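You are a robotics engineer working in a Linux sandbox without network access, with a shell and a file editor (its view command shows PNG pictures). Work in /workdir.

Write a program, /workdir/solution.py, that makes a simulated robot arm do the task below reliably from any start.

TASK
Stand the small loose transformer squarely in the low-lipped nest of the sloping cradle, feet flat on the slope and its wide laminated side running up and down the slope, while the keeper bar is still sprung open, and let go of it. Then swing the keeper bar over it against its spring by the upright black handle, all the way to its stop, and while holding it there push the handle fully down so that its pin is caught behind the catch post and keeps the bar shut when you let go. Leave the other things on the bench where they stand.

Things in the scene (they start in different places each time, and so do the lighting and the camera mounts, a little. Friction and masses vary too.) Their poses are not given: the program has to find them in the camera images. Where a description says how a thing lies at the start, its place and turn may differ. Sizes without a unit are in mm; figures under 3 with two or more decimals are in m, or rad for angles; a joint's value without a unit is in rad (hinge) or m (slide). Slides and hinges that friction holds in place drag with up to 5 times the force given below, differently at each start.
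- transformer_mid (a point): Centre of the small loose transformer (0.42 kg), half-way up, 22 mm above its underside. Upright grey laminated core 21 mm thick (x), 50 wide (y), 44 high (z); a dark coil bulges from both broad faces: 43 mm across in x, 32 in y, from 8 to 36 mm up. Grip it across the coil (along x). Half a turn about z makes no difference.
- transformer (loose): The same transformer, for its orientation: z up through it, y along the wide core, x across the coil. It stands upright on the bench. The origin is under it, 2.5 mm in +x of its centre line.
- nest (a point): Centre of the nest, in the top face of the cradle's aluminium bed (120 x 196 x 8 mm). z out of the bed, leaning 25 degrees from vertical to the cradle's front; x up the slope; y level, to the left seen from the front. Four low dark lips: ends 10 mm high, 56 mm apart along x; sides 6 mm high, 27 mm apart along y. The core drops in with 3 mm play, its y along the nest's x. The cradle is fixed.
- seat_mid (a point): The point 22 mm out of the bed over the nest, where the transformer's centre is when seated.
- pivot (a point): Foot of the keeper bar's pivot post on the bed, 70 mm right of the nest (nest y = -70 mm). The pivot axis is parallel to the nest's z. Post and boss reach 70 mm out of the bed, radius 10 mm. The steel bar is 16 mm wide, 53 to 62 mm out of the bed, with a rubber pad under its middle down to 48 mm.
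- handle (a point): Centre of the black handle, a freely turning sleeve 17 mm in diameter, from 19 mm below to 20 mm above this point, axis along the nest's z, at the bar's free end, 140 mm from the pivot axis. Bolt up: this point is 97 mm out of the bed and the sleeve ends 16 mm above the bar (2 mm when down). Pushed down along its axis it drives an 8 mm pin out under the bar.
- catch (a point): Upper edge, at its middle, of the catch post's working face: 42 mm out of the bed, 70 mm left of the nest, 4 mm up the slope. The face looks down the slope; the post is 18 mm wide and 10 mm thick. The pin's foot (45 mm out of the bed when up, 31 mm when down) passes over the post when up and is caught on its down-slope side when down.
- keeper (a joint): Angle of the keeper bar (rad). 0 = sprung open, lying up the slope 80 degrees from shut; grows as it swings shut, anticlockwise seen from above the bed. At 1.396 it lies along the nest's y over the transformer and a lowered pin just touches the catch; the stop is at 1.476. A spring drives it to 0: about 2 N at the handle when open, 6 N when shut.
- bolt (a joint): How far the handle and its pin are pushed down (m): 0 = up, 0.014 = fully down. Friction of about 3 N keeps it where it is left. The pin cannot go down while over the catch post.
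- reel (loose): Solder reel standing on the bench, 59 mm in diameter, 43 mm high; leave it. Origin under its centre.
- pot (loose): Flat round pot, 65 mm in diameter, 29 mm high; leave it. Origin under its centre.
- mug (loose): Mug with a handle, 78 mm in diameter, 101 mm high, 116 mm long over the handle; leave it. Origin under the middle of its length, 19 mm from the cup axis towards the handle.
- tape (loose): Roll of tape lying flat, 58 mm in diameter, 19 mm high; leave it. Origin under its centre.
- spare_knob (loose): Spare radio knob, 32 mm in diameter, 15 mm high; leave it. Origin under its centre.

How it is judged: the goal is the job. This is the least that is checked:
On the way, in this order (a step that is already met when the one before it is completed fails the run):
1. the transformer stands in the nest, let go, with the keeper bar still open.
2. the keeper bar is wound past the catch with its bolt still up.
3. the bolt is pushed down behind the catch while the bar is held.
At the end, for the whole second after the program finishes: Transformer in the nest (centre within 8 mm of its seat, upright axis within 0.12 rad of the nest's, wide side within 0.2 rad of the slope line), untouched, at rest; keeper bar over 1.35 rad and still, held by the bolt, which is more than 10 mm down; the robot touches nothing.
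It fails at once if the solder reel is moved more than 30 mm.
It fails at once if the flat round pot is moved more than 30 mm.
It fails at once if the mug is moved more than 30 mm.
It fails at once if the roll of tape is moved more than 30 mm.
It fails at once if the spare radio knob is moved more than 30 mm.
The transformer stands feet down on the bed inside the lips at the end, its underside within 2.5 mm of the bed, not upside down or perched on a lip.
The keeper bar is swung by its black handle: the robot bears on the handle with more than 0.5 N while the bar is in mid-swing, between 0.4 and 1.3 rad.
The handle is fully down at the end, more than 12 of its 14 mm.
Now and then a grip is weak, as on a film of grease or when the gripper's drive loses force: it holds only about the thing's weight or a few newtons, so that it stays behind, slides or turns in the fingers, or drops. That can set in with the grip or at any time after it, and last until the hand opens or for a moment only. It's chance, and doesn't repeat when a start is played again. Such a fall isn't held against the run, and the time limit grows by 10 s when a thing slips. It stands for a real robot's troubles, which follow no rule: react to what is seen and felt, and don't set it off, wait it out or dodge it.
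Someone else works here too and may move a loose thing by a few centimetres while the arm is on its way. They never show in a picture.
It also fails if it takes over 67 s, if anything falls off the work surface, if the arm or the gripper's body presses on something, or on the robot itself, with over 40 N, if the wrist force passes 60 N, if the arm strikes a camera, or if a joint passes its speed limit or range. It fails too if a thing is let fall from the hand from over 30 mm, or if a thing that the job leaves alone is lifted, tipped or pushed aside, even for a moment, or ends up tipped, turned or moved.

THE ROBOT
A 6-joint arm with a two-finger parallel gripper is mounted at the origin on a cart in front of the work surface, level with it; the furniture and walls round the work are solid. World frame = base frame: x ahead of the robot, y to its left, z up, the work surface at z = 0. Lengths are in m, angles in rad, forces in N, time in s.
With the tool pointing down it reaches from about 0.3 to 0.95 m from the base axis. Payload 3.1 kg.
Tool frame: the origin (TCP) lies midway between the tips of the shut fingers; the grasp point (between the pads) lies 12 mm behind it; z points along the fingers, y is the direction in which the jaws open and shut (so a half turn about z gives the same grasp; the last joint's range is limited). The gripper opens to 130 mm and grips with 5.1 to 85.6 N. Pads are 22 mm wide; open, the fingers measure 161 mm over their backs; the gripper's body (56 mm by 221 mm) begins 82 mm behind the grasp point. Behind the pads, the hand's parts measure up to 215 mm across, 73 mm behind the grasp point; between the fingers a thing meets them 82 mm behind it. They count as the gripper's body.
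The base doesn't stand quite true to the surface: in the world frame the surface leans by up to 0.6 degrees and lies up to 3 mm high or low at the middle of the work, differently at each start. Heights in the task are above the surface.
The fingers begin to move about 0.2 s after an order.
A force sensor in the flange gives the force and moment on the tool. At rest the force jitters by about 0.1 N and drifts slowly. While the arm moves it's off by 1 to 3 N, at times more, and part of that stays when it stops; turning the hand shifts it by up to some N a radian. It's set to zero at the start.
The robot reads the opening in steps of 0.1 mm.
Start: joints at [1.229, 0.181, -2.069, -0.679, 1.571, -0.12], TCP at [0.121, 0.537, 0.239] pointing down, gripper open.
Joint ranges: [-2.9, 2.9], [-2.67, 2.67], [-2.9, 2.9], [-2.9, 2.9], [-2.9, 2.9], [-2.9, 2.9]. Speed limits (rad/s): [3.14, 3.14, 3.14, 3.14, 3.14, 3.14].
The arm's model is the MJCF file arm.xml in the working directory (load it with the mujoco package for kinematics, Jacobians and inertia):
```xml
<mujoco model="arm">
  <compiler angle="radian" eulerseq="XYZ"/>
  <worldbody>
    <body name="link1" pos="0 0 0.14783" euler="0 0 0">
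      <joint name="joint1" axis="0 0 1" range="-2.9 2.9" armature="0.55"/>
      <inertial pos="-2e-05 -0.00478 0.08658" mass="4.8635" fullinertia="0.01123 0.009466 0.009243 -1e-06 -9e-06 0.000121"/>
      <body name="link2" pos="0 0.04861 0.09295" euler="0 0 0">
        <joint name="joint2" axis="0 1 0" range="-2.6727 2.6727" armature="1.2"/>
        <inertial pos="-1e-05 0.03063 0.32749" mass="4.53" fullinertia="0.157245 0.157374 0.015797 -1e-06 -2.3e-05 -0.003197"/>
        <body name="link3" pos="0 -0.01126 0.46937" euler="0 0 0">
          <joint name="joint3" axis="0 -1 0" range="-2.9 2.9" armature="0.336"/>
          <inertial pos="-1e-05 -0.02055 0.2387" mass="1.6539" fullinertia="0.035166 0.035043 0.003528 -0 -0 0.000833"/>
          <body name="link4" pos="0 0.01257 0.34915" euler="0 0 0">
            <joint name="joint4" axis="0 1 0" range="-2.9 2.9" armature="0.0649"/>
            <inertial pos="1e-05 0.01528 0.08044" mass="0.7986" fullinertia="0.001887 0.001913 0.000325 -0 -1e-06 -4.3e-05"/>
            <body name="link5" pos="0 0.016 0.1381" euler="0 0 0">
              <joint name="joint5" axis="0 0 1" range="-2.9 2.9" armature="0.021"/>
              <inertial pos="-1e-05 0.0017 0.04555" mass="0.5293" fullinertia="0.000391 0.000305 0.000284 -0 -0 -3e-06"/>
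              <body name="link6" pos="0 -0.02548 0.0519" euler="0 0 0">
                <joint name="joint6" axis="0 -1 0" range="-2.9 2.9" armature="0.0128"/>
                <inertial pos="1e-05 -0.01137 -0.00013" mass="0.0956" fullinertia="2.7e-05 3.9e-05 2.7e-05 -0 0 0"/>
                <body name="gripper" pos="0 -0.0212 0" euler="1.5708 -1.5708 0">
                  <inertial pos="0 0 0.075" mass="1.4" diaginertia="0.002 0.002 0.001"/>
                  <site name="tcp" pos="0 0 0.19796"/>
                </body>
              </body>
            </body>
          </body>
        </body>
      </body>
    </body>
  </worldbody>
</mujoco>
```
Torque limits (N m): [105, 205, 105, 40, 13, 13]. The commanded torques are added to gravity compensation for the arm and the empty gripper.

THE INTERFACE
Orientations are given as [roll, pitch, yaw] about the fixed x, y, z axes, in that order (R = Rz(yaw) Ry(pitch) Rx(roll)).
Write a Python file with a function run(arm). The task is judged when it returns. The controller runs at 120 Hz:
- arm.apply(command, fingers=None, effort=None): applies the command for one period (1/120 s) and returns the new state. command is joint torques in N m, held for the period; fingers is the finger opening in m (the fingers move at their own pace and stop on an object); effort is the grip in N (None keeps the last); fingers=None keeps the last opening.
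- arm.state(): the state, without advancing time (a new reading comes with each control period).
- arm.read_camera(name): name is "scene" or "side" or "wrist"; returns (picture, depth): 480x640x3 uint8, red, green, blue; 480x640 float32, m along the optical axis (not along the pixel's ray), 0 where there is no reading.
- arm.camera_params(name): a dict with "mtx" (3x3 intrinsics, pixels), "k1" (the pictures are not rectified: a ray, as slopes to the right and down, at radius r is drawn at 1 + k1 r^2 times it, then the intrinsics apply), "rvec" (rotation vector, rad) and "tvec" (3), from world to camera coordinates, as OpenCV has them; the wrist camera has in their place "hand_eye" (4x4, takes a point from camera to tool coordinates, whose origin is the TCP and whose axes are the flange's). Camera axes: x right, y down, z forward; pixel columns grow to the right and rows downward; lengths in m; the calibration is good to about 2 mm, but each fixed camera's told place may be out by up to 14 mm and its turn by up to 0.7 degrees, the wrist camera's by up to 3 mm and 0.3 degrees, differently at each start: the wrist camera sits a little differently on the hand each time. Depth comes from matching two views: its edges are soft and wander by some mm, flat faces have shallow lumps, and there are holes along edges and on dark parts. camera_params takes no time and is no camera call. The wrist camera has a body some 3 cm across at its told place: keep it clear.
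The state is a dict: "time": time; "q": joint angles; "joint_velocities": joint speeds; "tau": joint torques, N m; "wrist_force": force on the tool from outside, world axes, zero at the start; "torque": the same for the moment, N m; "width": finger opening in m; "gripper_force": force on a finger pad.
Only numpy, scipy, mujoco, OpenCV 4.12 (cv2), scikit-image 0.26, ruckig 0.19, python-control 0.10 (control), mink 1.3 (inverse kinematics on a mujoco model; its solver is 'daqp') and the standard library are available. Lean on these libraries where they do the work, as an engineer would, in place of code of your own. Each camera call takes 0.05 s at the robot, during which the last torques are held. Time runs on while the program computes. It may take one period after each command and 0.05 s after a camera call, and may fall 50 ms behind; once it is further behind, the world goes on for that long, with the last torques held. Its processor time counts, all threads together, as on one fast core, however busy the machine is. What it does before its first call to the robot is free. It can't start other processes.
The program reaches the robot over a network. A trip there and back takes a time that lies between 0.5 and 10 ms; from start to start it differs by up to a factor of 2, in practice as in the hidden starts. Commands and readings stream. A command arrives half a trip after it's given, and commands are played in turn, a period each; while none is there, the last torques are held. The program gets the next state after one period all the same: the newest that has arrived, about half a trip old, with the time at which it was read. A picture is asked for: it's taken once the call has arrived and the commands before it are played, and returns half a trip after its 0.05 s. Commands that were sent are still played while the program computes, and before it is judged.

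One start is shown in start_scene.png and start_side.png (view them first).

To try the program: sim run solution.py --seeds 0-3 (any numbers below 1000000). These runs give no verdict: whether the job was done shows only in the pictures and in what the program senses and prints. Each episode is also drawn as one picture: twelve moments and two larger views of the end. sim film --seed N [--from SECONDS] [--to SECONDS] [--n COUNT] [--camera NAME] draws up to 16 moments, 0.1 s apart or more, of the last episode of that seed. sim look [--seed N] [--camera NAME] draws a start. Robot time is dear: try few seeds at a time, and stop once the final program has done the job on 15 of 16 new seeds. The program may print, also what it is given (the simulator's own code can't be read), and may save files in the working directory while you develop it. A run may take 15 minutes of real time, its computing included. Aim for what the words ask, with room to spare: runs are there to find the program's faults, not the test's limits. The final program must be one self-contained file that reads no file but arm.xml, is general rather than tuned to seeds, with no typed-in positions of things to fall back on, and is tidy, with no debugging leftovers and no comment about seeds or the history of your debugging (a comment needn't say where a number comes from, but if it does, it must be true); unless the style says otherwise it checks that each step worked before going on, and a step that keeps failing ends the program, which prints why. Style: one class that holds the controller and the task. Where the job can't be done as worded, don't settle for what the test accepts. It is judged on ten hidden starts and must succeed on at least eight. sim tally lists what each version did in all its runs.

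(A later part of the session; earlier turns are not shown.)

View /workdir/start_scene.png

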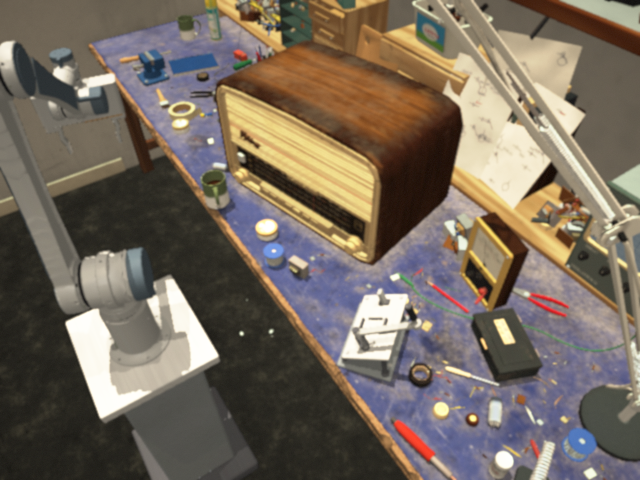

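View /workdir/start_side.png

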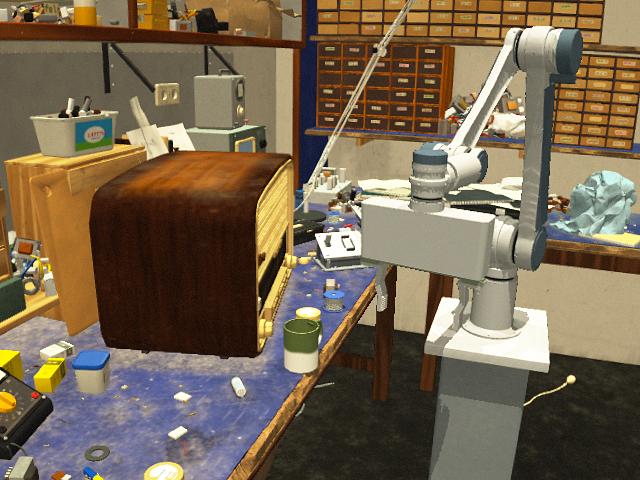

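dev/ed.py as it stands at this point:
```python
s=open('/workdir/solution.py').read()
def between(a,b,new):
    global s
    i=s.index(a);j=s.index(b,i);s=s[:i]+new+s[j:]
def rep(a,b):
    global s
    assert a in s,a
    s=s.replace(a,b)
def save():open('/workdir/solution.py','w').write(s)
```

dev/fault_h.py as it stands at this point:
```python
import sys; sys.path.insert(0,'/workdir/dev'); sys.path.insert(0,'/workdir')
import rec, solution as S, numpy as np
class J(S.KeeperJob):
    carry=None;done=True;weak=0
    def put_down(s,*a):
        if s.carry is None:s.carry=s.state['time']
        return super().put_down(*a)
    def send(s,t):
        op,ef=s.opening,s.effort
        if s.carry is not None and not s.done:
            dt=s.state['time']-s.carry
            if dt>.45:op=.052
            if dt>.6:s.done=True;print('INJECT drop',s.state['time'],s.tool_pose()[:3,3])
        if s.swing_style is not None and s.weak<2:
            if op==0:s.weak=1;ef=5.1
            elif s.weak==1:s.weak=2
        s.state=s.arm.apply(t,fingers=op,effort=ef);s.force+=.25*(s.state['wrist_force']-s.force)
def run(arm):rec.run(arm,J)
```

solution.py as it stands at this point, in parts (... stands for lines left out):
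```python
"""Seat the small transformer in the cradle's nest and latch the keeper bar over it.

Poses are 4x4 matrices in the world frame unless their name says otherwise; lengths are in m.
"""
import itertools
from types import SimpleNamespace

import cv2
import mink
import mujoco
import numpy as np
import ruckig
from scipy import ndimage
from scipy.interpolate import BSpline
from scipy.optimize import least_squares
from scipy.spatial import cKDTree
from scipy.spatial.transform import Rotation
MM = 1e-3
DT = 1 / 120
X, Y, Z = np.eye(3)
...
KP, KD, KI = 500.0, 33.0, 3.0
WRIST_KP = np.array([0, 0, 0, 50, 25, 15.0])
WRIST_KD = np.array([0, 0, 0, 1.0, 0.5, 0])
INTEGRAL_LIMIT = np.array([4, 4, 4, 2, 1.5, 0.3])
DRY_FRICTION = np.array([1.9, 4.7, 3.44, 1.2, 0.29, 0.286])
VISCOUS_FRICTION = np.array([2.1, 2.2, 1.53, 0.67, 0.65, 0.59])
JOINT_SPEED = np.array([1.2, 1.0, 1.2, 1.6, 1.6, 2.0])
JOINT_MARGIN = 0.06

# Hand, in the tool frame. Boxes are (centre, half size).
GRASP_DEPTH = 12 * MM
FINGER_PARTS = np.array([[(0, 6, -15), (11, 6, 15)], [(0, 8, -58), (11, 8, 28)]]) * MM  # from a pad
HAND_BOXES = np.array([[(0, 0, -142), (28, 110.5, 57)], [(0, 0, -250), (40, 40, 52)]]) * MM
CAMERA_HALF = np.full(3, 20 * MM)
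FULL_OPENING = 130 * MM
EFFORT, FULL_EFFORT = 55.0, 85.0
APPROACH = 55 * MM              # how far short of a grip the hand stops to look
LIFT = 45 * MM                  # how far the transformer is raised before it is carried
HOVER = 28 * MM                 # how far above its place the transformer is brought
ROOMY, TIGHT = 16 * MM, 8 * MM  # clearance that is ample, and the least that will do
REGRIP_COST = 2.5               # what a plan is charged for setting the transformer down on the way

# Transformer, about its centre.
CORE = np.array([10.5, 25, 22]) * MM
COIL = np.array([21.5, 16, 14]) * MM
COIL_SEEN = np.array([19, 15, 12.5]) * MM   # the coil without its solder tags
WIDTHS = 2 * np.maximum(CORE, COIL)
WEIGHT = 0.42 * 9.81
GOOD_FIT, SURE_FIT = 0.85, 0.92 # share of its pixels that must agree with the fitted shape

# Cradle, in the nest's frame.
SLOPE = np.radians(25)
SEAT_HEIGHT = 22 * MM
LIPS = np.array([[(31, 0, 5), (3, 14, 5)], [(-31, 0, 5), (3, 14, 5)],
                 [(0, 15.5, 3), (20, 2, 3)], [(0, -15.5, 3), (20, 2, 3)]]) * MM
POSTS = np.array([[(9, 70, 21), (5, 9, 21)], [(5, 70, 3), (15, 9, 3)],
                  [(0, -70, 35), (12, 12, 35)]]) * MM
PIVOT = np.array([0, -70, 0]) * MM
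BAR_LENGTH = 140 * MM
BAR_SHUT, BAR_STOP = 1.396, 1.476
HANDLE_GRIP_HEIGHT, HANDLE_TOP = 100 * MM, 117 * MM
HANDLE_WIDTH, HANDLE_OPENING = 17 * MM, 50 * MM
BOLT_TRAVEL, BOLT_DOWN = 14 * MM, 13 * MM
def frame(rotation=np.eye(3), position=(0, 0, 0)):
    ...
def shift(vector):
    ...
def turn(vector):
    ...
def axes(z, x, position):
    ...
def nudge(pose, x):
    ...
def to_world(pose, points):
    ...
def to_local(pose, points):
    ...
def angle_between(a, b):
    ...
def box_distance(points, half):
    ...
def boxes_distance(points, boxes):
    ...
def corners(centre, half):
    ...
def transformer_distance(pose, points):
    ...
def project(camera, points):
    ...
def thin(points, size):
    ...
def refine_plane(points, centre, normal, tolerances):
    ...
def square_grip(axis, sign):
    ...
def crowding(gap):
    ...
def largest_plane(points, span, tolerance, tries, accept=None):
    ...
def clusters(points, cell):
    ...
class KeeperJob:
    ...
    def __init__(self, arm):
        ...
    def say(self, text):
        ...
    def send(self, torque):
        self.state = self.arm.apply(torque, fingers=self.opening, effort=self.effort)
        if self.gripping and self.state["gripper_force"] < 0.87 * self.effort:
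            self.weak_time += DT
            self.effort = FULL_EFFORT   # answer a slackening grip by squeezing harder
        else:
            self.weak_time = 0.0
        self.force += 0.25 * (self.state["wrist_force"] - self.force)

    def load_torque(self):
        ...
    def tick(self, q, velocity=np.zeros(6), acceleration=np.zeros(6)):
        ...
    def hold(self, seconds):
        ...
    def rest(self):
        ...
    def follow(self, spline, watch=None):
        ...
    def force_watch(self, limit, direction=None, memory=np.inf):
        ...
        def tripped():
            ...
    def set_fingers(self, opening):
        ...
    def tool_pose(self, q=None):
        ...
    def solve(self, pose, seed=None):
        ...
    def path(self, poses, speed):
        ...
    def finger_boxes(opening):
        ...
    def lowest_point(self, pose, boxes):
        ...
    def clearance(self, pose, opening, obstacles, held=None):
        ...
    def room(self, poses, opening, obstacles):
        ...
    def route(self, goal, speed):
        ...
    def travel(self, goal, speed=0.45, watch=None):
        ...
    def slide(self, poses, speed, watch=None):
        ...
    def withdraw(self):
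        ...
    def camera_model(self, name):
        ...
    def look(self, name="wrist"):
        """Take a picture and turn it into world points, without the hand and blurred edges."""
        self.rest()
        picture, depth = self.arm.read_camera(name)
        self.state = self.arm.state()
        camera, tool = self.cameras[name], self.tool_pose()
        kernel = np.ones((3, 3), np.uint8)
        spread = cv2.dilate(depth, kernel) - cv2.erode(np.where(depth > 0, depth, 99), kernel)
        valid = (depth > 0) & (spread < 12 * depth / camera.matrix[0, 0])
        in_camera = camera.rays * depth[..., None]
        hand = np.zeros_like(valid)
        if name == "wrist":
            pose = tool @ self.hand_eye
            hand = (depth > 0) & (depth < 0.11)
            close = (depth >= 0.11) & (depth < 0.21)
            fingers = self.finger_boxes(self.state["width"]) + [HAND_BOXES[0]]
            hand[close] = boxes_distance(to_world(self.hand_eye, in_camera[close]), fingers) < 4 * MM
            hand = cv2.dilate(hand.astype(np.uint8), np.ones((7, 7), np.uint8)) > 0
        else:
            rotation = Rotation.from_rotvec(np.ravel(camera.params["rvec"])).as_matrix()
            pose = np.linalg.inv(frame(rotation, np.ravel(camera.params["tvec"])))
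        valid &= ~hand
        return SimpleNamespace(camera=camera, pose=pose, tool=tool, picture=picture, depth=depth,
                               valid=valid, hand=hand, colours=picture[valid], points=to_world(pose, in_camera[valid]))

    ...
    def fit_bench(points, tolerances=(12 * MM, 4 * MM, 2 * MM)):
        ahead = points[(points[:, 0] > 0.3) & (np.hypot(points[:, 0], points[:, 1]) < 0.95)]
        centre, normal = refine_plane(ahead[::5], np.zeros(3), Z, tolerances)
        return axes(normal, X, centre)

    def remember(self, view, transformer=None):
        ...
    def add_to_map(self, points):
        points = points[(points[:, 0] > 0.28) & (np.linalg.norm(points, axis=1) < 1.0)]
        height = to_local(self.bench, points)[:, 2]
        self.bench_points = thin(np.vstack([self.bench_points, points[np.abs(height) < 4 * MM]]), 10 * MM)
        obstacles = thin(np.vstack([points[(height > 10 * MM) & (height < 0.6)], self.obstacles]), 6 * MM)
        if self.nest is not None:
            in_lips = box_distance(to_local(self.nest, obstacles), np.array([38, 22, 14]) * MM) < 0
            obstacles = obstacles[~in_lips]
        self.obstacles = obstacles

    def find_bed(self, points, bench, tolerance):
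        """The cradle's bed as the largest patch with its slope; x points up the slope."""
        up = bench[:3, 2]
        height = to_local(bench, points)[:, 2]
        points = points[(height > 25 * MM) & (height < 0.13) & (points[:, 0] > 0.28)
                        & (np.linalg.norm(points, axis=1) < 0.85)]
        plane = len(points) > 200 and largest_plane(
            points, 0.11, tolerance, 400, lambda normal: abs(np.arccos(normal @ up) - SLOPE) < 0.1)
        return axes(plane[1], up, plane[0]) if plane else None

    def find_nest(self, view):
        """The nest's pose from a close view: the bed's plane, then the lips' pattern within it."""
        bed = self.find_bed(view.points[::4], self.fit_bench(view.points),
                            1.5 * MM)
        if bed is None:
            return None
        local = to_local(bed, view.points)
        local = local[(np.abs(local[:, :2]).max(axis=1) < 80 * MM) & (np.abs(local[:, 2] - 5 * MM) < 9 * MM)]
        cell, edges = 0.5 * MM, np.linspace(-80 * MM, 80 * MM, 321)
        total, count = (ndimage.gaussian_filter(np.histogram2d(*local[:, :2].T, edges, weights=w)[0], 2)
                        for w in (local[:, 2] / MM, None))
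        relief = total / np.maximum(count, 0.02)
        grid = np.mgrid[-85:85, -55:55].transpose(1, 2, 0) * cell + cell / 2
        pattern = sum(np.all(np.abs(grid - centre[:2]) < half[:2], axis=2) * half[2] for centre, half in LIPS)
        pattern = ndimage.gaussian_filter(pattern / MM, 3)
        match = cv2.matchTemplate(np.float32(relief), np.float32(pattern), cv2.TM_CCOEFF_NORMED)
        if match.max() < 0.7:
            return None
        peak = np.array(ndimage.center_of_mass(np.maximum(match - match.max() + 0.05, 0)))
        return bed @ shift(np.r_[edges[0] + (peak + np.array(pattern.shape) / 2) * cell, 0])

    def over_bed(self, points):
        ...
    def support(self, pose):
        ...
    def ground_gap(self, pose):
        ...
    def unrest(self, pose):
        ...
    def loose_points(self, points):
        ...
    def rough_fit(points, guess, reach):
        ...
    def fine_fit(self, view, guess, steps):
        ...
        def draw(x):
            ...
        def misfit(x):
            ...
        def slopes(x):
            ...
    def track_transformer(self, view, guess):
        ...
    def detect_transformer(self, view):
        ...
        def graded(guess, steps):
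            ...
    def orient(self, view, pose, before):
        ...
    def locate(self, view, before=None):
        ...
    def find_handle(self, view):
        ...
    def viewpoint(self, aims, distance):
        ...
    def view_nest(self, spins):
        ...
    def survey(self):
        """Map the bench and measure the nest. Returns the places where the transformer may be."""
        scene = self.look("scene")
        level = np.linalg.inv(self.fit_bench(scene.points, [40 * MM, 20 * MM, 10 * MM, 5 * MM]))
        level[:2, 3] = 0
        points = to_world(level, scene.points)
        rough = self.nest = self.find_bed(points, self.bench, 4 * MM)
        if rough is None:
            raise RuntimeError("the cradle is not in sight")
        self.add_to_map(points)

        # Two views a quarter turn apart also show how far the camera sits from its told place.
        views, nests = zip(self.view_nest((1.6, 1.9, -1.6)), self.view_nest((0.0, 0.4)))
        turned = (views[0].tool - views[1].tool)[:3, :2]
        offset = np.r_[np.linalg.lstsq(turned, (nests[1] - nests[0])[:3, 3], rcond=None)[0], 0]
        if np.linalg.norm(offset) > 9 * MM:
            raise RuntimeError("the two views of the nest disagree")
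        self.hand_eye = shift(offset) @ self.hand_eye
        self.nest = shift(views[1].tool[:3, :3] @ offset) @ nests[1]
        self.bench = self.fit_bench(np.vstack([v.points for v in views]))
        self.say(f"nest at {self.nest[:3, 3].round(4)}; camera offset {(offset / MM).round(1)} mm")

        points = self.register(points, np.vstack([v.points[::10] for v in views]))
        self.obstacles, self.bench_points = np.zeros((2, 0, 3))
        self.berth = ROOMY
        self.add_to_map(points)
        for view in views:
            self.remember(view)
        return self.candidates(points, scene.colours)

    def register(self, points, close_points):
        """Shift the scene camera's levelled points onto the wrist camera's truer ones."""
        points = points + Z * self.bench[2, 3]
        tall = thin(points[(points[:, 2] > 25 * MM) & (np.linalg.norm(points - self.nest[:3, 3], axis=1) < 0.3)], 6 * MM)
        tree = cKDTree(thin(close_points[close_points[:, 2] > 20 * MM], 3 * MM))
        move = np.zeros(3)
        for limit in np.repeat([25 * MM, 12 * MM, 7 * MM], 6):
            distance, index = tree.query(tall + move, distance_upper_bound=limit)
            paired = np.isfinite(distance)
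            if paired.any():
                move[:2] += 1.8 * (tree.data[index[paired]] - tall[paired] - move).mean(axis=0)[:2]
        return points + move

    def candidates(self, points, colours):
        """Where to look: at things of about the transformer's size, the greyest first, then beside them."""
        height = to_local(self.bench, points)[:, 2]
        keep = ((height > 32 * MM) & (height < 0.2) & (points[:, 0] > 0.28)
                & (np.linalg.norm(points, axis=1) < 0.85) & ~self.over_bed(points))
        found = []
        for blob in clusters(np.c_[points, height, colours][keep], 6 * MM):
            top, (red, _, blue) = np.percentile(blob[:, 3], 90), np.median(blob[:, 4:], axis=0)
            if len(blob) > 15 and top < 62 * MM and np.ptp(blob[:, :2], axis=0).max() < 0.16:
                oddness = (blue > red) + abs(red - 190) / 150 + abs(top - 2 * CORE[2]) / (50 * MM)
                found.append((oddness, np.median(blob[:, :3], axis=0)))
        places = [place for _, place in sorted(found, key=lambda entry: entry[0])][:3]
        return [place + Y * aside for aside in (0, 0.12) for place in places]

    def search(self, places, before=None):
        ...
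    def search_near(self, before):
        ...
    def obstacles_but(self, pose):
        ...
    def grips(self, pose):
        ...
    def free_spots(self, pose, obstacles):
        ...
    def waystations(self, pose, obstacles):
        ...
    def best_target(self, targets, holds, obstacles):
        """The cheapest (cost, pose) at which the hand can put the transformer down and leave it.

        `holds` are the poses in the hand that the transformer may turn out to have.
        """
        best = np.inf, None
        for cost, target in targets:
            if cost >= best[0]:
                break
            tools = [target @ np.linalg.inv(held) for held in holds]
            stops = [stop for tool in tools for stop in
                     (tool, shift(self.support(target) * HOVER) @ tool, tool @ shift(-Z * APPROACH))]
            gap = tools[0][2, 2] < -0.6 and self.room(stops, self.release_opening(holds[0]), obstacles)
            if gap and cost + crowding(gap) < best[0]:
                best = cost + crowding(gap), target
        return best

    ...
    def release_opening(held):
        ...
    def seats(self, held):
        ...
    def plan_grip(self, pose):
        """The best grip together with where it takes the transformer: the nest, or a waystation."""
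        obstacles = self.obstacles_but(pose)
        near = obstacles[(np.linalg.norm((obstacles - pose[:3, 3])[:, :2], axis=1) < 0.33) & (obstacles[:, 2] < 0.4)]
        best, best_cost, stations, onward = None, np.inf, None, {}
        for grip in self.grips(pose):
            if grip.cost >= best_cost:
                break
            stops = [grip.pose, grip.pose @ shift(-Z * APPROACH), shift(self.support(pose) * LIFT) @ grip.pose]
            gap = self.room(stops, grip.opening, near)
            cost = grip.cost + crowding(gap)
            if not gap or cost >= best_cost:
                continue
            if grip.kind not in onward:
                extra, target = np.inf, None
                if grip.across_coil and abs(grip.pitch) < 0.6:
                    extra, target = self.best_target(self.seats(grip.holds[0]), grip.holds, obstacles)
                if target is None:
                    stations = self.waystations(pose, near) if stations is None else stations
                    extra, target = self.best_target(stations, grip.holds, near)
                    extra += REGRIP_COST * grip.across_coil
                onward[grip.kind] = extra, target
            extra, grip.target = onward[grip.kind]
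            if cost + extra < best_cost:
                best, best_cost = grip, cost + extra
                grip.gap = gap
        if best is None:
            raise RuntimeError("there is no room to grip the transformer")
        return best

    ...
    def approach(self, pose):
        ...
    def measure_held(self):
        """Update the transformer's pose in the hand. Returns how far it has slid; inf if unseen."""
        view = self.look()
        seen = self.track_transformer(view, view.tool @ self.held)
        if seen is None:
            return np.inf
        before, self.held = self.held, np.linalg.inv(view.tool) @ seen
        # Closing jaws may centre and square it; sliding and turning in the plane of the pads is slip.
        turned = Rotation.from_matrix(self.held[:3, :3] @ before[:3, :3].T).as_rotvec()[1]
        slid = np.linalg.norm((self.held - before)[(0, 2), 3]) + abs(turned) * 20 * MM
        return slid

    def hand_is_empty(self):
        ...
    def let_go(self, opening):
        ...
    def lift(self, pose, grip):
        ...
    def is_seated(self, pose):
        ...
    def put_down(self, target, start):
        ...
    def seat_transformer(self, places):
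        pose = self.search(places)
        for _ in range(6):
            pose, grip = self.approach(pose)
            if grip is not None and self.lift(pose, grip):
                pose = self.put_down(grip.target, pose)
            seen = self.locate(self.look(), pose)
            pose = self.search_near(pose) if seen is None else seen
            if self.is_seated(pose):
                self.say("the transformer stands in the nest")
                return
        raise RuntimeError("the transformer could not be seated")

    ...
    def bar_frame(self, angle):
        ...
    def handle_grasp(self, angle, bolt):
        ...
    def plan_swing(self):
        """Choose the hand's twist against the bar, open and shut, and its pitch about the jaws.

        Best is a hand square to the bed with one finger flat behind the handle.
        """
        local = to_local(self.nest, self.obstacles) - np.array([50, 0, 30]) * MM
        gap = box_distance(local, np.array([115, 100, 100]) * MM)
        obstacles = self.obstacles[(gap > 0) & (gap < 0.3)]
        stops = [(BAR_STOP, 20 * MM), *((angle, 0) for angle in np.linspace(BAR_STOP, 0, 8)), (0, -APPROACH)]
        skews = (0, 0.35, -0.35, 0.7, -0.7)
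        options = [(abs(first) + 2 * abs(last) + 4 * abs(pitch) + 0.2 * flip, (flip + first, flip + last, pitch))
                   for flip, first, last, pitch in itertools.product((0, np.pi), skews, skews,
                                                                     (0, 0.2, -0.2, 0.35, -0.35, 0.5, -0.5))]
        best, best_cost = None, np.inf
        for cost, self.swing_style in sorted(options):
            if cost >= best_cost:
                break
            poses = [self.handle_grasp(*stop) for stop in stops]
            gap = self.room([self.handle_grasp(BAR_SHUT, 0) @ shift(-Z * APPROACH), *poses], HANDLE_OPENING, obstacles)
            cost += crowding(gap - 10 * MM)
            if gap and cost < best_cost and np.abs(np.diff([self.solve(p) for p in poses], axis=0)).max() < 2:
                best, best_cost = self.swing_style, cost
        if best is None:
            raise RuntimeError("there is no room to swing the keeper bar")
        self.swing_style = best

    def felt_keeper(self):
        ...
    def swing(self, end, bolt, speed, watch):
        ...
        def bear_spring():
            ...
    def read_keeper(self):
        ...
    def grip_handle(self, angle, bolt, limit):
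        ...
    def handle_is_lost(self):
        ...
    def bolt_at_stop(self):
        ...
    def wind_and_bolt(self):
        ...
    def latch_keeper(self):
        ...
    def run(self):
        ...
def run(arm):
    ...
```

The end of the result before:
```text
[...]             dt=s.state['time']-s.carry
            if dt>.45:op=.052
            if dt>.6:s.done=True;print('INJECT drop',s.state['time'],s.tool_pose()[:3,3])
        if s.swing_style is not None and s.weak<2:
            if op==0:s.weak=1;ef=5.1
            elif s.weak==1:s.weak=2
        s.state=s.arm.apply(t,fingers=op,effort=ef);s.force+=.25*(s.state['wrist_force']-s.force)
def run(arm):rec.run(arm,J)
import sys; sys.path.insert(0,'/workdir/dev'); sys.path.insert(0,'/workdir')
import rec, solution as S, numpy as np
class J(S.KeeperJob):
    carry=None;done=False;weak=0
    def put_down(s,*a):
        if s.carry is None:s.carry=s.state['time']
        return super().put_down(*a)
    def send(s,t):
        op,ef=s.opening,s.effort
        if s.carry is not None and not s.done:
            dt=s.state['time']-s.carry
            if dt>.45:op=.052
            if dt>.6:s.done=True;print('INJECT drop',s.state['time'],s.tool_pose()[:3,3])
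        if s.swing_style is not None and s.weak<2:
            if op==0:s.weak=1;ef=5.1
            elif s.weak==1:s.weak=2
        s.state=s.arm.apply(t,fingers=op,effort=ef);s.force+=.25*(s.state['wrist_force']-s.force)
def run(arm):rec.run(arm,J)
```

```bash
cd /workdir/dev && cat > /tmp/e.py <<'EOF'
from ed import *
import ed
rep('Poses are 4x4 matrices in the world frame unless their name says otherwise; lengths are in m.','Poses are 4x4 matrices, in the world frame unless stated otherwise; lengths are in m.')
rep("GOOD_FIT, SURE_FIT = 0.85, 0.92 # share of its pixels that must agree with the fitted shape","GOOD_FIT, SURE_FIT = 0.85, 0.92             # share of its pixels that agree with the fitted shape")
rep("JOINT_MARGIN = 0.06\n","JOINT_MARGIN = 0.06\nCART_FRONT = 0.28               # what is seen nearer than this in x is the robot or its cart\n")
rep("points = points[(points[:, 0] > 0.28) & (np.linalg.norm(points, axis=1) < 1.0)]","points = points[(points[:, 0] > CART_FRONT) & (np.linalg.norm(points, axis=1) < 1.0)]")
rep("(height < 0.13) & (points[:, 0] > 0.28)","(height < 0.13) & (points[:, 0] > CART_FRONT)")
rep("(height < 0.2) & (points[:, 0] > 0.28)","(height < 0.2) & (points[:, 0] > CART_FRONT)")
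rep("ahead = points[(points[:, 0] > 0.3) & (np.hypot","ahead = points[(points[:, 0] > CART_FRONT + 0.02) & (np.hypot")
rep("""            self.weak_time += DT
            self.effort = FULL_EFFORT   # answer a slackening grip by squeezing harder
""","""            self.weak_time += DT
            if self.effort < FULL_EFFORT:
                self.say("the grip slackens; squeezing harder")
                self.effort = FULL_EFFORT
""")
rep("""        return SimpleNamespace(camera=camera, pose=pose, tool=tool, picture=picture, depth=depth,
                               valid=valid, hand=hand, colours=picture[valid], points=to_world(pose, in_camera[valid]))
""","""        return SimpleNamespace(camera=camera, pose=pose, tool=tool, picture=picture, depth=depth, valid=valid,
                               hand=hand, colours=picture[valid], points=to_world(pose, in_camera[valid]))
""")
rep("""self.fit_bench(view.points),
                            1.5 * MM)""","self.fit_bench(view.points), 1.5 * MM)")
rep("""        rough = self.nest = self.find_bed(points, self.bench, 4 * MM)
        if rough is None:""","""        self.nest = self.find_bed(points, self.bench, 4 * MM)
        if self.nest is None:""")
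rep("""        tall = thin(points[(points[:, 2] > 25 * MM) & (np.linalg.norm(points - self.nest[:3, 3], axis=1) < 0.3)], 6 * MM)
""","""        nearby = np.linalg.norm(points - self.nest[:3, 3], axis=1) < 0.3
        tall = thin(points[nearby & (points[:, 2] > 25 * MM)], 6 * MM)
""")
rep("""            stops = [stop for tool in tools for stop in
                     (tool, shift(self.support(target) * HOVER) @ tool, tool @ shift(-Z * APPROACH))]
            gap = tools[0][2, 2] < -0.6 and self.room(stops, self.release_opening(holds[0]), obstacles)
""","""            if tools[0][2, 2] > -0.6:
                continue
            hover = shift(self.support(target) * HOVER)
            stops = [stop for tool in tools for stop in (tool, hover @ tool, tool @ shift(-Z * APPROACH))]
            gap = self.room(stops, self.release_opening(holds[0]), obstacles)
""")
rep("""        near = obstacles[(np.linalg.norm((obstacles - pose[:3, 3])[:, :2], axis=1) < 0.33) & (obstacles[:, 2] < 0.4)]
""","""        distance = np.linalg.norm((obstacles - pose[:3, 3])[:, :2], axis=1)
        near = obstacles[(distance < 0.33) & (obstacles[:, 2] < 0.4)]
""")
rep("                grip.gap = gap\n","")
rep("""        slid = np.linalg.norm((self.held - before)[(0, 2), 3]) + abs(turned) * 20 * MM
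        return slid
""","""        return np.linalg.norm((self.held - before)[(0, 2), 3]) + abs(turned) * 20 * MM
""")
rep("""                self.say("the transformer stands in the nest")
""","""                error = to_local(self.nest, pose[:3, 3]) - Z * SEAT_HEIGHT
                lean = np.arccos(min(pose[:3, 2] @ self.nest[:3, 2], 1.0))
                self.say(f"the transformer stands in the nest, off by {(error / MM).round(1)} mm, {lean:.3f} rad")
""")
rep("""            gap = self.room([self.handle_grasp(BAR_SHUT, 0) @ shift(-Z * APPROACH), *poses], HANDLE_OPENING, obstacles)
""","""            retreat = self.handle_grasp(BAR_SHUT, 0) @ shift(-Z * APPROACH)
            gap = self.room([retreat, *poses], HANDLE_OPENING, obstacles)
""")
save()
EOF
PYTHONPATH=. python /tmp/e.py; cd ..; python -m py_compile solution.py; awk 'length>110{print FILENAME":"FNR": "length}' solution.py; python -m pyflakes solution.py 2>&1 | head
```

```text
solution.py:685: 113
solution.py:706: 115
solution.py:877: 113
solution.py:911: 112
solution.py:954: 111
solution.py:1087: 114
solution.py:1114: 113
solution.py:1169: 111
```

```bash
cd /workdir && sim run dev/fault_h.py --seeds 12 2>&1 | tail -40
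```

```text
seed 12: ran (29.47 s, 1.19 s of it while the program computed)
  peaks (forces smoothed over 0.04 s; joint_speed as a share of its limit): {'wrist_N': 20.19, 'joint_speed': 0.64}
  printed:
      4.5 s  nest at [ 0.4669 -0.3276  0.073 ]; camera offset [0.5 1.5 0. ] mm
      6.0 s  transformer seen at [0.438 0.01  0.024]
     15.9 s  the transformer stands in the nest, off by [ 0.1 -0.6  1.4] mm, 0.023 rad
     17.0 s  keeper at -0.002 rad, bolt 0.0 mm down
     21.6 s  keeper at 1.494 rad, bolt 0.0 mm down
     21.6 s  the handle slips; gripping it afresh with a finger still behind it
     24.2 s  keeper at 1.489 rad, bolt 0.0 mm down
     25.6 s  keeper at 1.485 rad, bolt 14.0 mm down
     28.1 s  keeper at 1.390 rad, bolt 14.1 mm down
     28.1 s  done
    data/r_227207955.pkl
seed 12 drawn, picture: /workdir/pics/film_37_12.png
1 run
```

```bash
cd /workdir && sim run solution.py --seeds 100-103 2>&1 | tail -80
```

```text
seed 100: ran (26.94 s, 1.37 s of it while the program computed)
  peaks (forces smoothed over 0.04 s; joint_speed as a share of its limit): {'wrist_N': 18.63, 'joint_speed': 0.64}
  printed:
      4.4 s  nest at [ 0.4975 -0.3049  0.0702]; camera offset [2.4 0.9 0. ] mm
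      6.0 s  transformer seen at [0.444 0.078 0.023]
     16.0 s  the transformer stands in the nest, off by [-0.5 -0.3  0.6] mm, 0.024 rad
     17.1 s  keeper at 0.001 rad, bolt 0.0 mm down
     21.8 s  keeper at 1.487 rad, bolt 0.0 mm down
     23.2 s  keeper at 1.484 rad, bolt 14.1 mm down
     25.6 s  keeper at 1.394 rad, bolt 14.1 mm down
     25.6 s  done
seed 101: ran (26.16 s, 1.11 s of it while the program computed)
  peaks (forces smoothed over 0.04 s; joint_speed as a share of its limit): {'wrist_N': 21.56, 'joint_speed': 0.64}
  printed:
      4.5 s  nest at [ 0.5097 -0.3504  0.07  ]; camera offset [2.9 0.2 0. ] mm
      5.9 s  transformer seen at [ 0.43  -0.103  0.021]
     15.3 s  the transformer stands in the nest, off by [-0.7  0.6  0.9] mm, 0.023 rad
     16.4 s  keeper at -0.007 rad, bolt 0.0 mm down
     21.0 s  keeper at 1.487 rad, bolt 0.0 mm down
     22.4 s  keeper at 1.483 rad, bolt 14.0 mm down
     24.8 s  keeper at 1.396 rad, bolt 14.2 mm down
     24.8 s  done
seed 102: ran (29.46 s, 1.64 s of it while the program computed)
  peaks (forces smoothed over 0.04 s; joint_speed as a share of its limit): {'wrist_N': 19.46, 'joint_speed': 0.67}; upsets: ['transformer was moved 26 mm at 5.8 s']
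  printed:
      4.6 s  nest at [ 0.4632 -0.3505  0.0657]; camera offset [-0.5  0.7  0. ] mm
      6.5 s  transformer seen at [0.45  0.117 0.021]
     17.3 s  the transformer stands in the nest, off by [ 0.2 -0.7  0.5] mm, 0.013 rad
     19.7 s  keeper at -0.003 rad, bolt 0.0 mm down
     24.3 s  keeper at 1.485 rad, bolt 0.0 mm down
     25.7 s  keeper at 1.481 rad, bolt 14.2 mm down
     28.1 s  keeper at 1.394 rad, bolt 14.0 mm down
     28.1 s  done
seed 103: ran (26.81 s, 1.12 s of it while the program computed)
  peaks (forces smoothed over 0.04 s; joint_speed as a share of its limit): {'wrist_N': 21.03, 'joint_speed': 0.64}; upsets: ['transformer was moved 18 mm at 5.4 s']
  printed:
      4.7 s  nest at [ 0.4698 -0.3715  0.0676]; camera offset [ 2.3 -0.3  0. ] mm
      6.2 s  transformer seen at [ 0.461 -0.031  0.021]
     15.9 s  the transformer stands in the nest, off by [-0.4 -0.1  0.6] mm, 0.003 rad
     17.0 s  keeper at 0.001 rad, bolt 0.0 mm down
     21.6 s  keeper at 1.487 rad, bolt 0.0 mm down
     23.1 s  keeper at 1.487 rad, bolt 14.1 mm down
     25.5 s  keeper at 1.391 rad, bolt 14.2 mm down
     25.5 s  done
seed 100 drawn, picture: /workdir/pics/film_41_100.png
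seed 101 drawn, picture: /workdir/pics/film_41_101.png
seed 102 drawn, picture: /workdir/pics/film_41_102.png
seed 103 drawn, picture: /workdir/pics/film_41_103.png
4 run
```

View /workdir/pics/film_41_102.png

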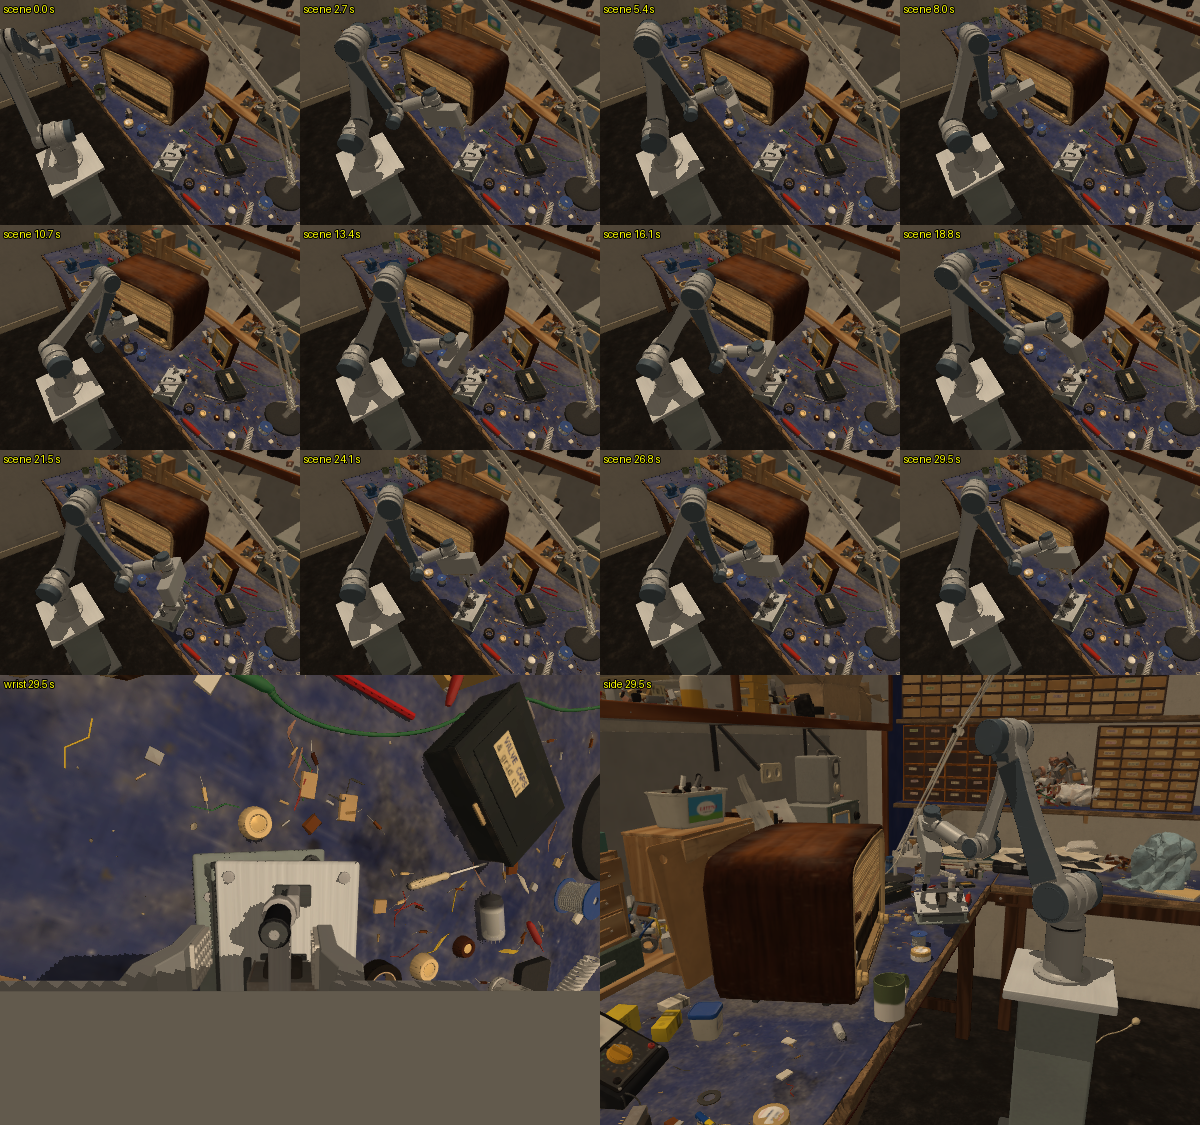

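```bash
cd /workdir && sim run solution.py --seeds 104-109 2>&1 | tail -120
```

```text
seed 104: ran (29.78 s, 2.05 s of it while the program computed)
  peaks (forces smoothed over 0.04 s; joint_speed as a share of its limit): {'wrist_N': 19.47, 'joint_speed': 0.67}
  printed:
      4.3 s  nest at [ 0.5291 -0.2857  0.0685]; camera offset [2.4 1.1 0. ] mm
      6.3 s  transformer seen at [0.447 0.15  0.024]
     17.3 s  the transformer stands in the nest, off by [ 0.6 -0.3  1. ] mm, 0.019 rad
     19.9 s  keeper at -0.004 rad, bolt 0.0 mm down
     24.6 s  keeper at 1.486 rad, bolt 0.0 mm down
     26.0 s  keeper at 1.484 rad, bolt 14.0 mm down
     28.5 s  keeper at 1.395 rad, bolt 13.9 mm down
     28.5 s  done
seed 105: ran (27.18 s, 1.57 s of it while the program computed)
  peaks (forces smoothed over 0.04 s; joint_speed as a share of its limit): {'wrist_N': 19.94, 'joint_speed': 0.64}; upsets: ['transformer was moved 29 mm at 6.4 s']
  printed:
      4.6 s  nest at [ 0.499  -0.2823  0.0724]; camera offset [ 0.3 -2.1  0. ] mm
      5.9 s  transformer seen at [ 0.437 -0.075  0.025]
      7.3 s  transformer seen at [ 0.459 -0.057  0.026]
     16.2 s  the transformer stands in the nest, off by [-1.1  0.4  1.5] mm, 0.015 rad
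     17.4 s  keeper at -0.007 rad, bolt 0.0 mm down
     22.0 s  keeper at 1.484 rad, bolt 0.0 mm down
     23.4 s  keeper at 1.485 rad, bolt 14.0 mm down
     25.9 s  keeper at 1.393 rad, bolt 14.4 mm down
     25.9 s  done
seed 106: ran (27.88 s, 1.17 s of it while the program computed)
  peaks (forces smoothed over 0.04 s; joint_speed as a share of its limit): {'wrist_N': 20.96, 'joint_speed': 0.64}
  printed:
      4.7 s  nest at [ 0.4876 -0.3733  0.0704]; camera offset [0.2 0.9 0. ] mm
      6.7 s  transformer seen at [0.388 0.19  0.026]
     17.1 s  the transformer stands in the nest, off by [-0.7  0.3  0.3] mm, 0.023 rad
     18.2 s  keeper at -0.001 rad, bolt 0.0 mm down
     22.7 s  keeper at 1.485 rad, bolt 0.6 mm down
     24.1 s  keeper at 1.482 rad, bolt 14.5 mm down
     26.6 s  keeper at 1.386 rad, bolt 14.5 mm down
     26.6 s  done
seed 107: ran (26.67 s, 1.15 s of it while the program computed)
  peaks (forces smoothed over 0.04 s; joint_speed as a share of its limit): {'wrist_N': 18.5, 'joint_speed': 0.64}
  printed:
      4.7 s  nest at [ 0.488  -0.3571  0.0683]; camera offset [0.7 0.9 0. ] mm
      6.2 s  transformer seen at [ 0.433 -0.012  0.02 ]
     15.9 s  the transformer stands in the nest, off by [-0.7 -0.7  1.4] mm, 0.021 rad
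     17.0 s  keeper at -0.006 rad, bolt 0.0 mm down
     21.5 s  keeper at 1.482 rad, bolt 0.0 mm down
     22.9 s  keeper at 1.481 rad, bolt 13.9 mm down
     25.4 s  keeper at 1.382 rad, bolt 14.7 mm down
     25.4 s  done
seed 108: ran (27.3 s, 1.42 s of it while the program computed)
  peaks (forces smoothed over 0.04 s; joint_speed as a share of its limit): {'wrist_N': 21.06, 'joint_speed': 0.66}; upsets: ['transformer was moved 27 mm at 5.1 s']
  printed:
      4.2 s  nest at [ 0.5183 -0.3335  0.0691]; camera offset [2.5 0.8 0. ] mm
      6.0 s  transformer seen at [0.458 0.049 0.023]
     16.4 s  the transformer stands in the nest, off by [-0.6  0.4  0.9] mm, 0.010 rad
     17.5 s  keeper at 0.003 rad, bolt 0.0 mm down
     22.1 s  keeper at 1.482 rad, bolt 0.0 mm down
     23.6 s  keeper at 1.476 rad, bolt 14.1 mm down
     26.0 s  keeper at 1.390 rad, bolt 14.2 mm down
     26.0 s  done
seed 109: ran (25.92 s, 0.99 s of it while the program computed)
  peaks (forces smoothed over 0.04 s; joint_speed as a share of its limit): {'wrist_N': 22.49, 'joint_speed': 0.64}
  printed:
      4.1 s  nest at [ 0.5151 -0.2928  0.0745]; camera offset [ 0.6 -2.9  0. ] mm
      5.5 s  transformer seen at [ 0.424 -0.008  0.024]
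     15.0 s  the transformer stands in the nest, off by [-1.  -0.4  0.8] mm, 0.018 rad
     16.1 s  keeper at -0.003 rad, bolt 0.0 mm down
     20.7 s  keeper at 1.483 rad, bolt 0.0 mm down
     22.2 s  keeper at 1.477 rad, bolt 14.1 mm down
     24.6 s  keeper at 1.394 rad, bolt 14.3 mm down
     24.6 s  done
seed 104 drawn, picture: /workdir/pics/film_47_104.png
seed 105 drawn, picture: /workdir/pics/film_47_105.png
seed 106 drawn, picture: /workdir/pics/film_47_106.png
seed 107 drawn, picture: /workdir/pics/film_47_107.png
seed 108 drawn, picture: /workdir/pics/film_47_108.png
seed 109 drawn, picture: /workdir/pics/film_47_109.png
6 run
```

```bash
cd /workdir && sim run solution.py --seeds 110-115 2>&1 | tail -120
```

```text
seed 110: ran (27.38 s, 1.05 s of it while the program computed)
  peaks (forces smoothed over 0.04 s; joint_speed as a share of its limit): {'wrist_N': 20.14, 'joint_speed': 0.65}
  printed:
      4.5 s  nest at [ 0.4956 -0.3478  0.071 ]; camera offset [1.9 0.3 0. ] mm
      6.4 s  transformer seen at [0.405 0.199 0.025]
     16.6 s  the transformer stands in the nest, off by [-0.4 -0.8  0.7] mm, 0.015 rad
     17.7 s  keeper at 0.004 rad, bolt 0.0 mm down
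     22.2 s  keeper at 1.482 rad, bolt 0.0 mm down
     23.6 s  keeper at 1.477 rad, bolt 14.0 mm down
     26.1 s  keeper at 1.392 rad, bolt 14.2 mm down
     26.1 s  done
seed 111: ran (26.33 s, 1.12 s of it while the program computed)
  peaks (forces smoothed over 0.04 s; joint_speed as a share of its limit): {'wrist_N': 19.5, 'joint_speed': 0.64}
  printed:
      4.9 s  nest at [ 0.4628 -0.3746  0.0731]; camera offset [1.6 0.3 0. ] mm
      6.2 s  transformer seen at [ 0.462 -0.122  0.025]
     15.5 s  the transformer stands in the nest, off by [ 0.1 -0.7  1.2] mm, 0.016 rad
     16.6 s  keeper at -0.005 rad, bolt 0.0 mm down
     21.2 s  keeper at 1.484 rad, bolt 0.0 mm down
     22.6 s  keeper at 1.483 rad, bolt 14.0 mm down
     25.0 s  keeper at 1.388 rad, bolt 14.3 mm down
     25.0 s  done
seed 112: ran (27.02 s, 1.11 s of it while the program computed)
  peaks (forces smoothed over 0.04 s; joint_speed as a share of its limit): {'wrist_N': 19.02, 'joint_speed': 0.64}
  printed:
      4.4 s  nest at [ 0.4601 -0.3337  0.0692]; camera offset [ 0.5 -0.8  0. ] mm
      6.2 s  transformer seen at [0.406 0.139 0.02 ]
     16.2 s  the transformer stands in the nest, off by [-0.4 -0.4  0.8] mm, 0.024 rad
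     17.3 s  keeper at -0.005 rad, bolt 0.0 mm down
     21.9 s  keeper at 1.483 rad, bolt 0.0 mm down
     23.3 s  keeper at 1.479 rad, bolt 14.1 mm down
     25.7 s  keeper at 1.392 rad, bolt 14.1 mm down
     25.7 s  done
seed 113: ran (26.55 s, 1.07 s of it while the program computed)
  peaks (forces smoothed over 0.04 s; joint_speed as a share of its limit): {'wrist_N': 19.05, 'joint_speed': 0.64}
  printed:
      5.0 s  nest at [ 0.4582 -0.3755  0.0725]; camera offset [-1.8 -0.4  0. ] mm
      6.3 s  transformer seen at [ 0.454 -0.112  0.027]
     15.7 s  the transformer stands in the nest, off by [-0.6  0.   0.4] mm, 0.023 rad
     16.8 s  keeper at -0.001 rad, bolt 0.0 mm down
     21.4 s  keeper at 1.485 rad, bolt 0.0 mm down
     22.8 s  keeper at 1.481 rad, bolt 14.0 mm down
     25.2 s  keeper at 1.395 rad, bolt 14.0 mm down
     25.2 s  done
seed 114: ran (27.31 s, 1.18 s of it while the program computed)
  peaks (forces smoothed over 0.04 s; joint_speed as a share of its limit): {'wrist_N': 19.94, 'joint_speed': 0.64}
  printed:
      4.6 s  nest at [ 0.496  -0.3209  0.0677]; camera offset [1.6 0.8 0. ] mm
      6.2 s  transformer seen at [0.415 0.085 0.018]
     16.4 s  the transformer stands in the nest, off by [-0.4 -0.5  1.2] mm, 0.020 rad
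     17.5 s  keeper at 0.002 rad, bolt 0.0 mm down
     22.1 s  keeper at 1.484 rad, bolt 0.0 mm down
     23.6 s  keeper at 1.482 rad, bolt 13.9 mm down
     26.0 s  keeper at 1.391 rad, bolt 14.4 mm down
     26.0 s  done
seed 115: ran (25.99 s, 1.11 s of it while the program computed)
  peaks (forces smoothed over 0.04 s; joint_speed as a share of its limit): {'wrist_N': 19.18, 'joint_speed': 0.64}
  printed:
      4.4 s  nest at [ 0.5078 -0.3115  0.066 ]; camera offset [-1.3  1.7  0. ] mm
      5.7 s  transformer seen at [ 0.434 -0.074  0.018]
     15.1 s  the transformer stands in the nest, off by [-0.5 -0.3  1.2] mm, 0.027 rad
     16.2 s  keeper at -0.004 rad, bolt 0.0 mm down
     20.8 s  keeper at 1.484 rad, bolt 0.0 mm down
     22.2 s  keeper at 1.481 rad, bolt 14.0 mm down
     24.7 s  keeper at 1.389 rad, bolt 14.5 mm down
     24.7 s  done
seed 110 drawn, picture: /workdir/pics/film_53_110.png
seed 111 drawn, picture: /workdir/pics/film_53_111.png
seed 112 drawn, picture: /workdir/pics/film_53_112.png
seed 113 drawn, picture: /workdir/pics/film_53_113.png
seed 114 drawn, picture: /workdir/pics/film_53_114.png
seed 115 drawn, picture: /workdir/pics/film_53_115.png
6 run
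```

```bash
cd /workdir && sim tally 2>&1 | tail -70; grep -n -i -E "dbg|seed|todo|debug" solution.py; grep -n "open(\|import " solution.py
```

View /workdir/pics/film_53_110.png

```text
version 1, dev/cap.py: 3 runs, on seeds 0-2; peak wrist force 2 N, highest fall 0 mm, largest shift of a thing to be left alone 0 mm
version 2, dev/survey.py: 2 runs, on seeds 0-1; peak wrist force 3 N, highest fall 0 mm, largest shift of a thing to be left alone 0 mm
version 3, dev/rec.py: 5 runs, on seeds 1,5-8; peak wrist force 26 N, highest fall 0 mm, largest shift of a thing to be left alone 0 mm
version 4, dev/rec.py: 20 runs, on seeds 8-22; peak wrist force 29 N, highest fall 0 mm, largest shift of a thing to be left alone 0 mm
version 5, dev/fault.py: 2 runs, on seeds 5-6; peak wrist force 10 N, highest fall 34 mm, largest shift of a thing to be left alone 0 mm
version 6, dev/fault.py: 3 runs, on seeds 6,11-12; peak wrist force 36 N, highest fall 29 mm, largest shift of a thing to be left alone 0 mm
version 7, dev/fault_h.py: 2 runs, on seeds 12; peak wrist force 36 N, highest fall 0 mm, largest shift of a thing to be left alone 0 mm
version 8, solution.py as it stands: 16 runs, on seeds 100-115; peak wrist force 22 N, highest fall 0 mm, largest shift of a thing to be left alone 0 mm
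335:    def solve(self, pose, seed=None):
337:        if seed is None:
339:            seed = [bearing, 0.1, -2.3, -0.8, np.pi / 2, bearing - np.arctan2(pose[1, 0], pose[0, 0])]
340:        q = np.array(seed)
5:import itertools
6:from types import SimpleNamespace
8:import cv2
9:import mink
10:import mujoco
11:import numpy as np
12:import ruckig
13:from scipy import ndimage
14:from scipy.interpolate import BSpline
15:from scipy.optimize import least_squares
16:from scipy.spatial import cKDTree
17:from scipy.spatial.transform import Rotation
```

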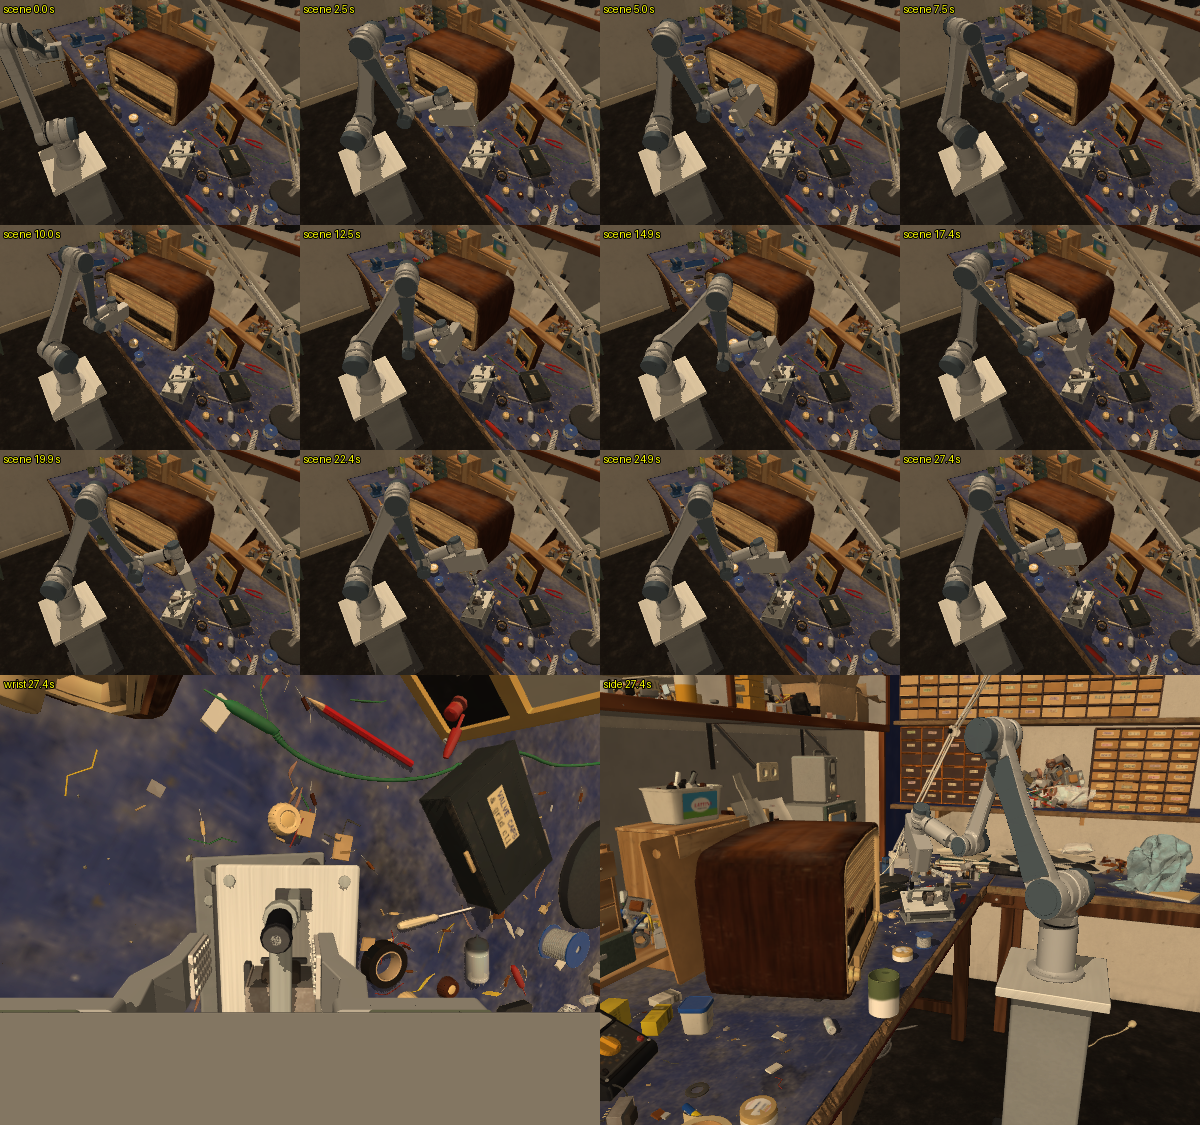

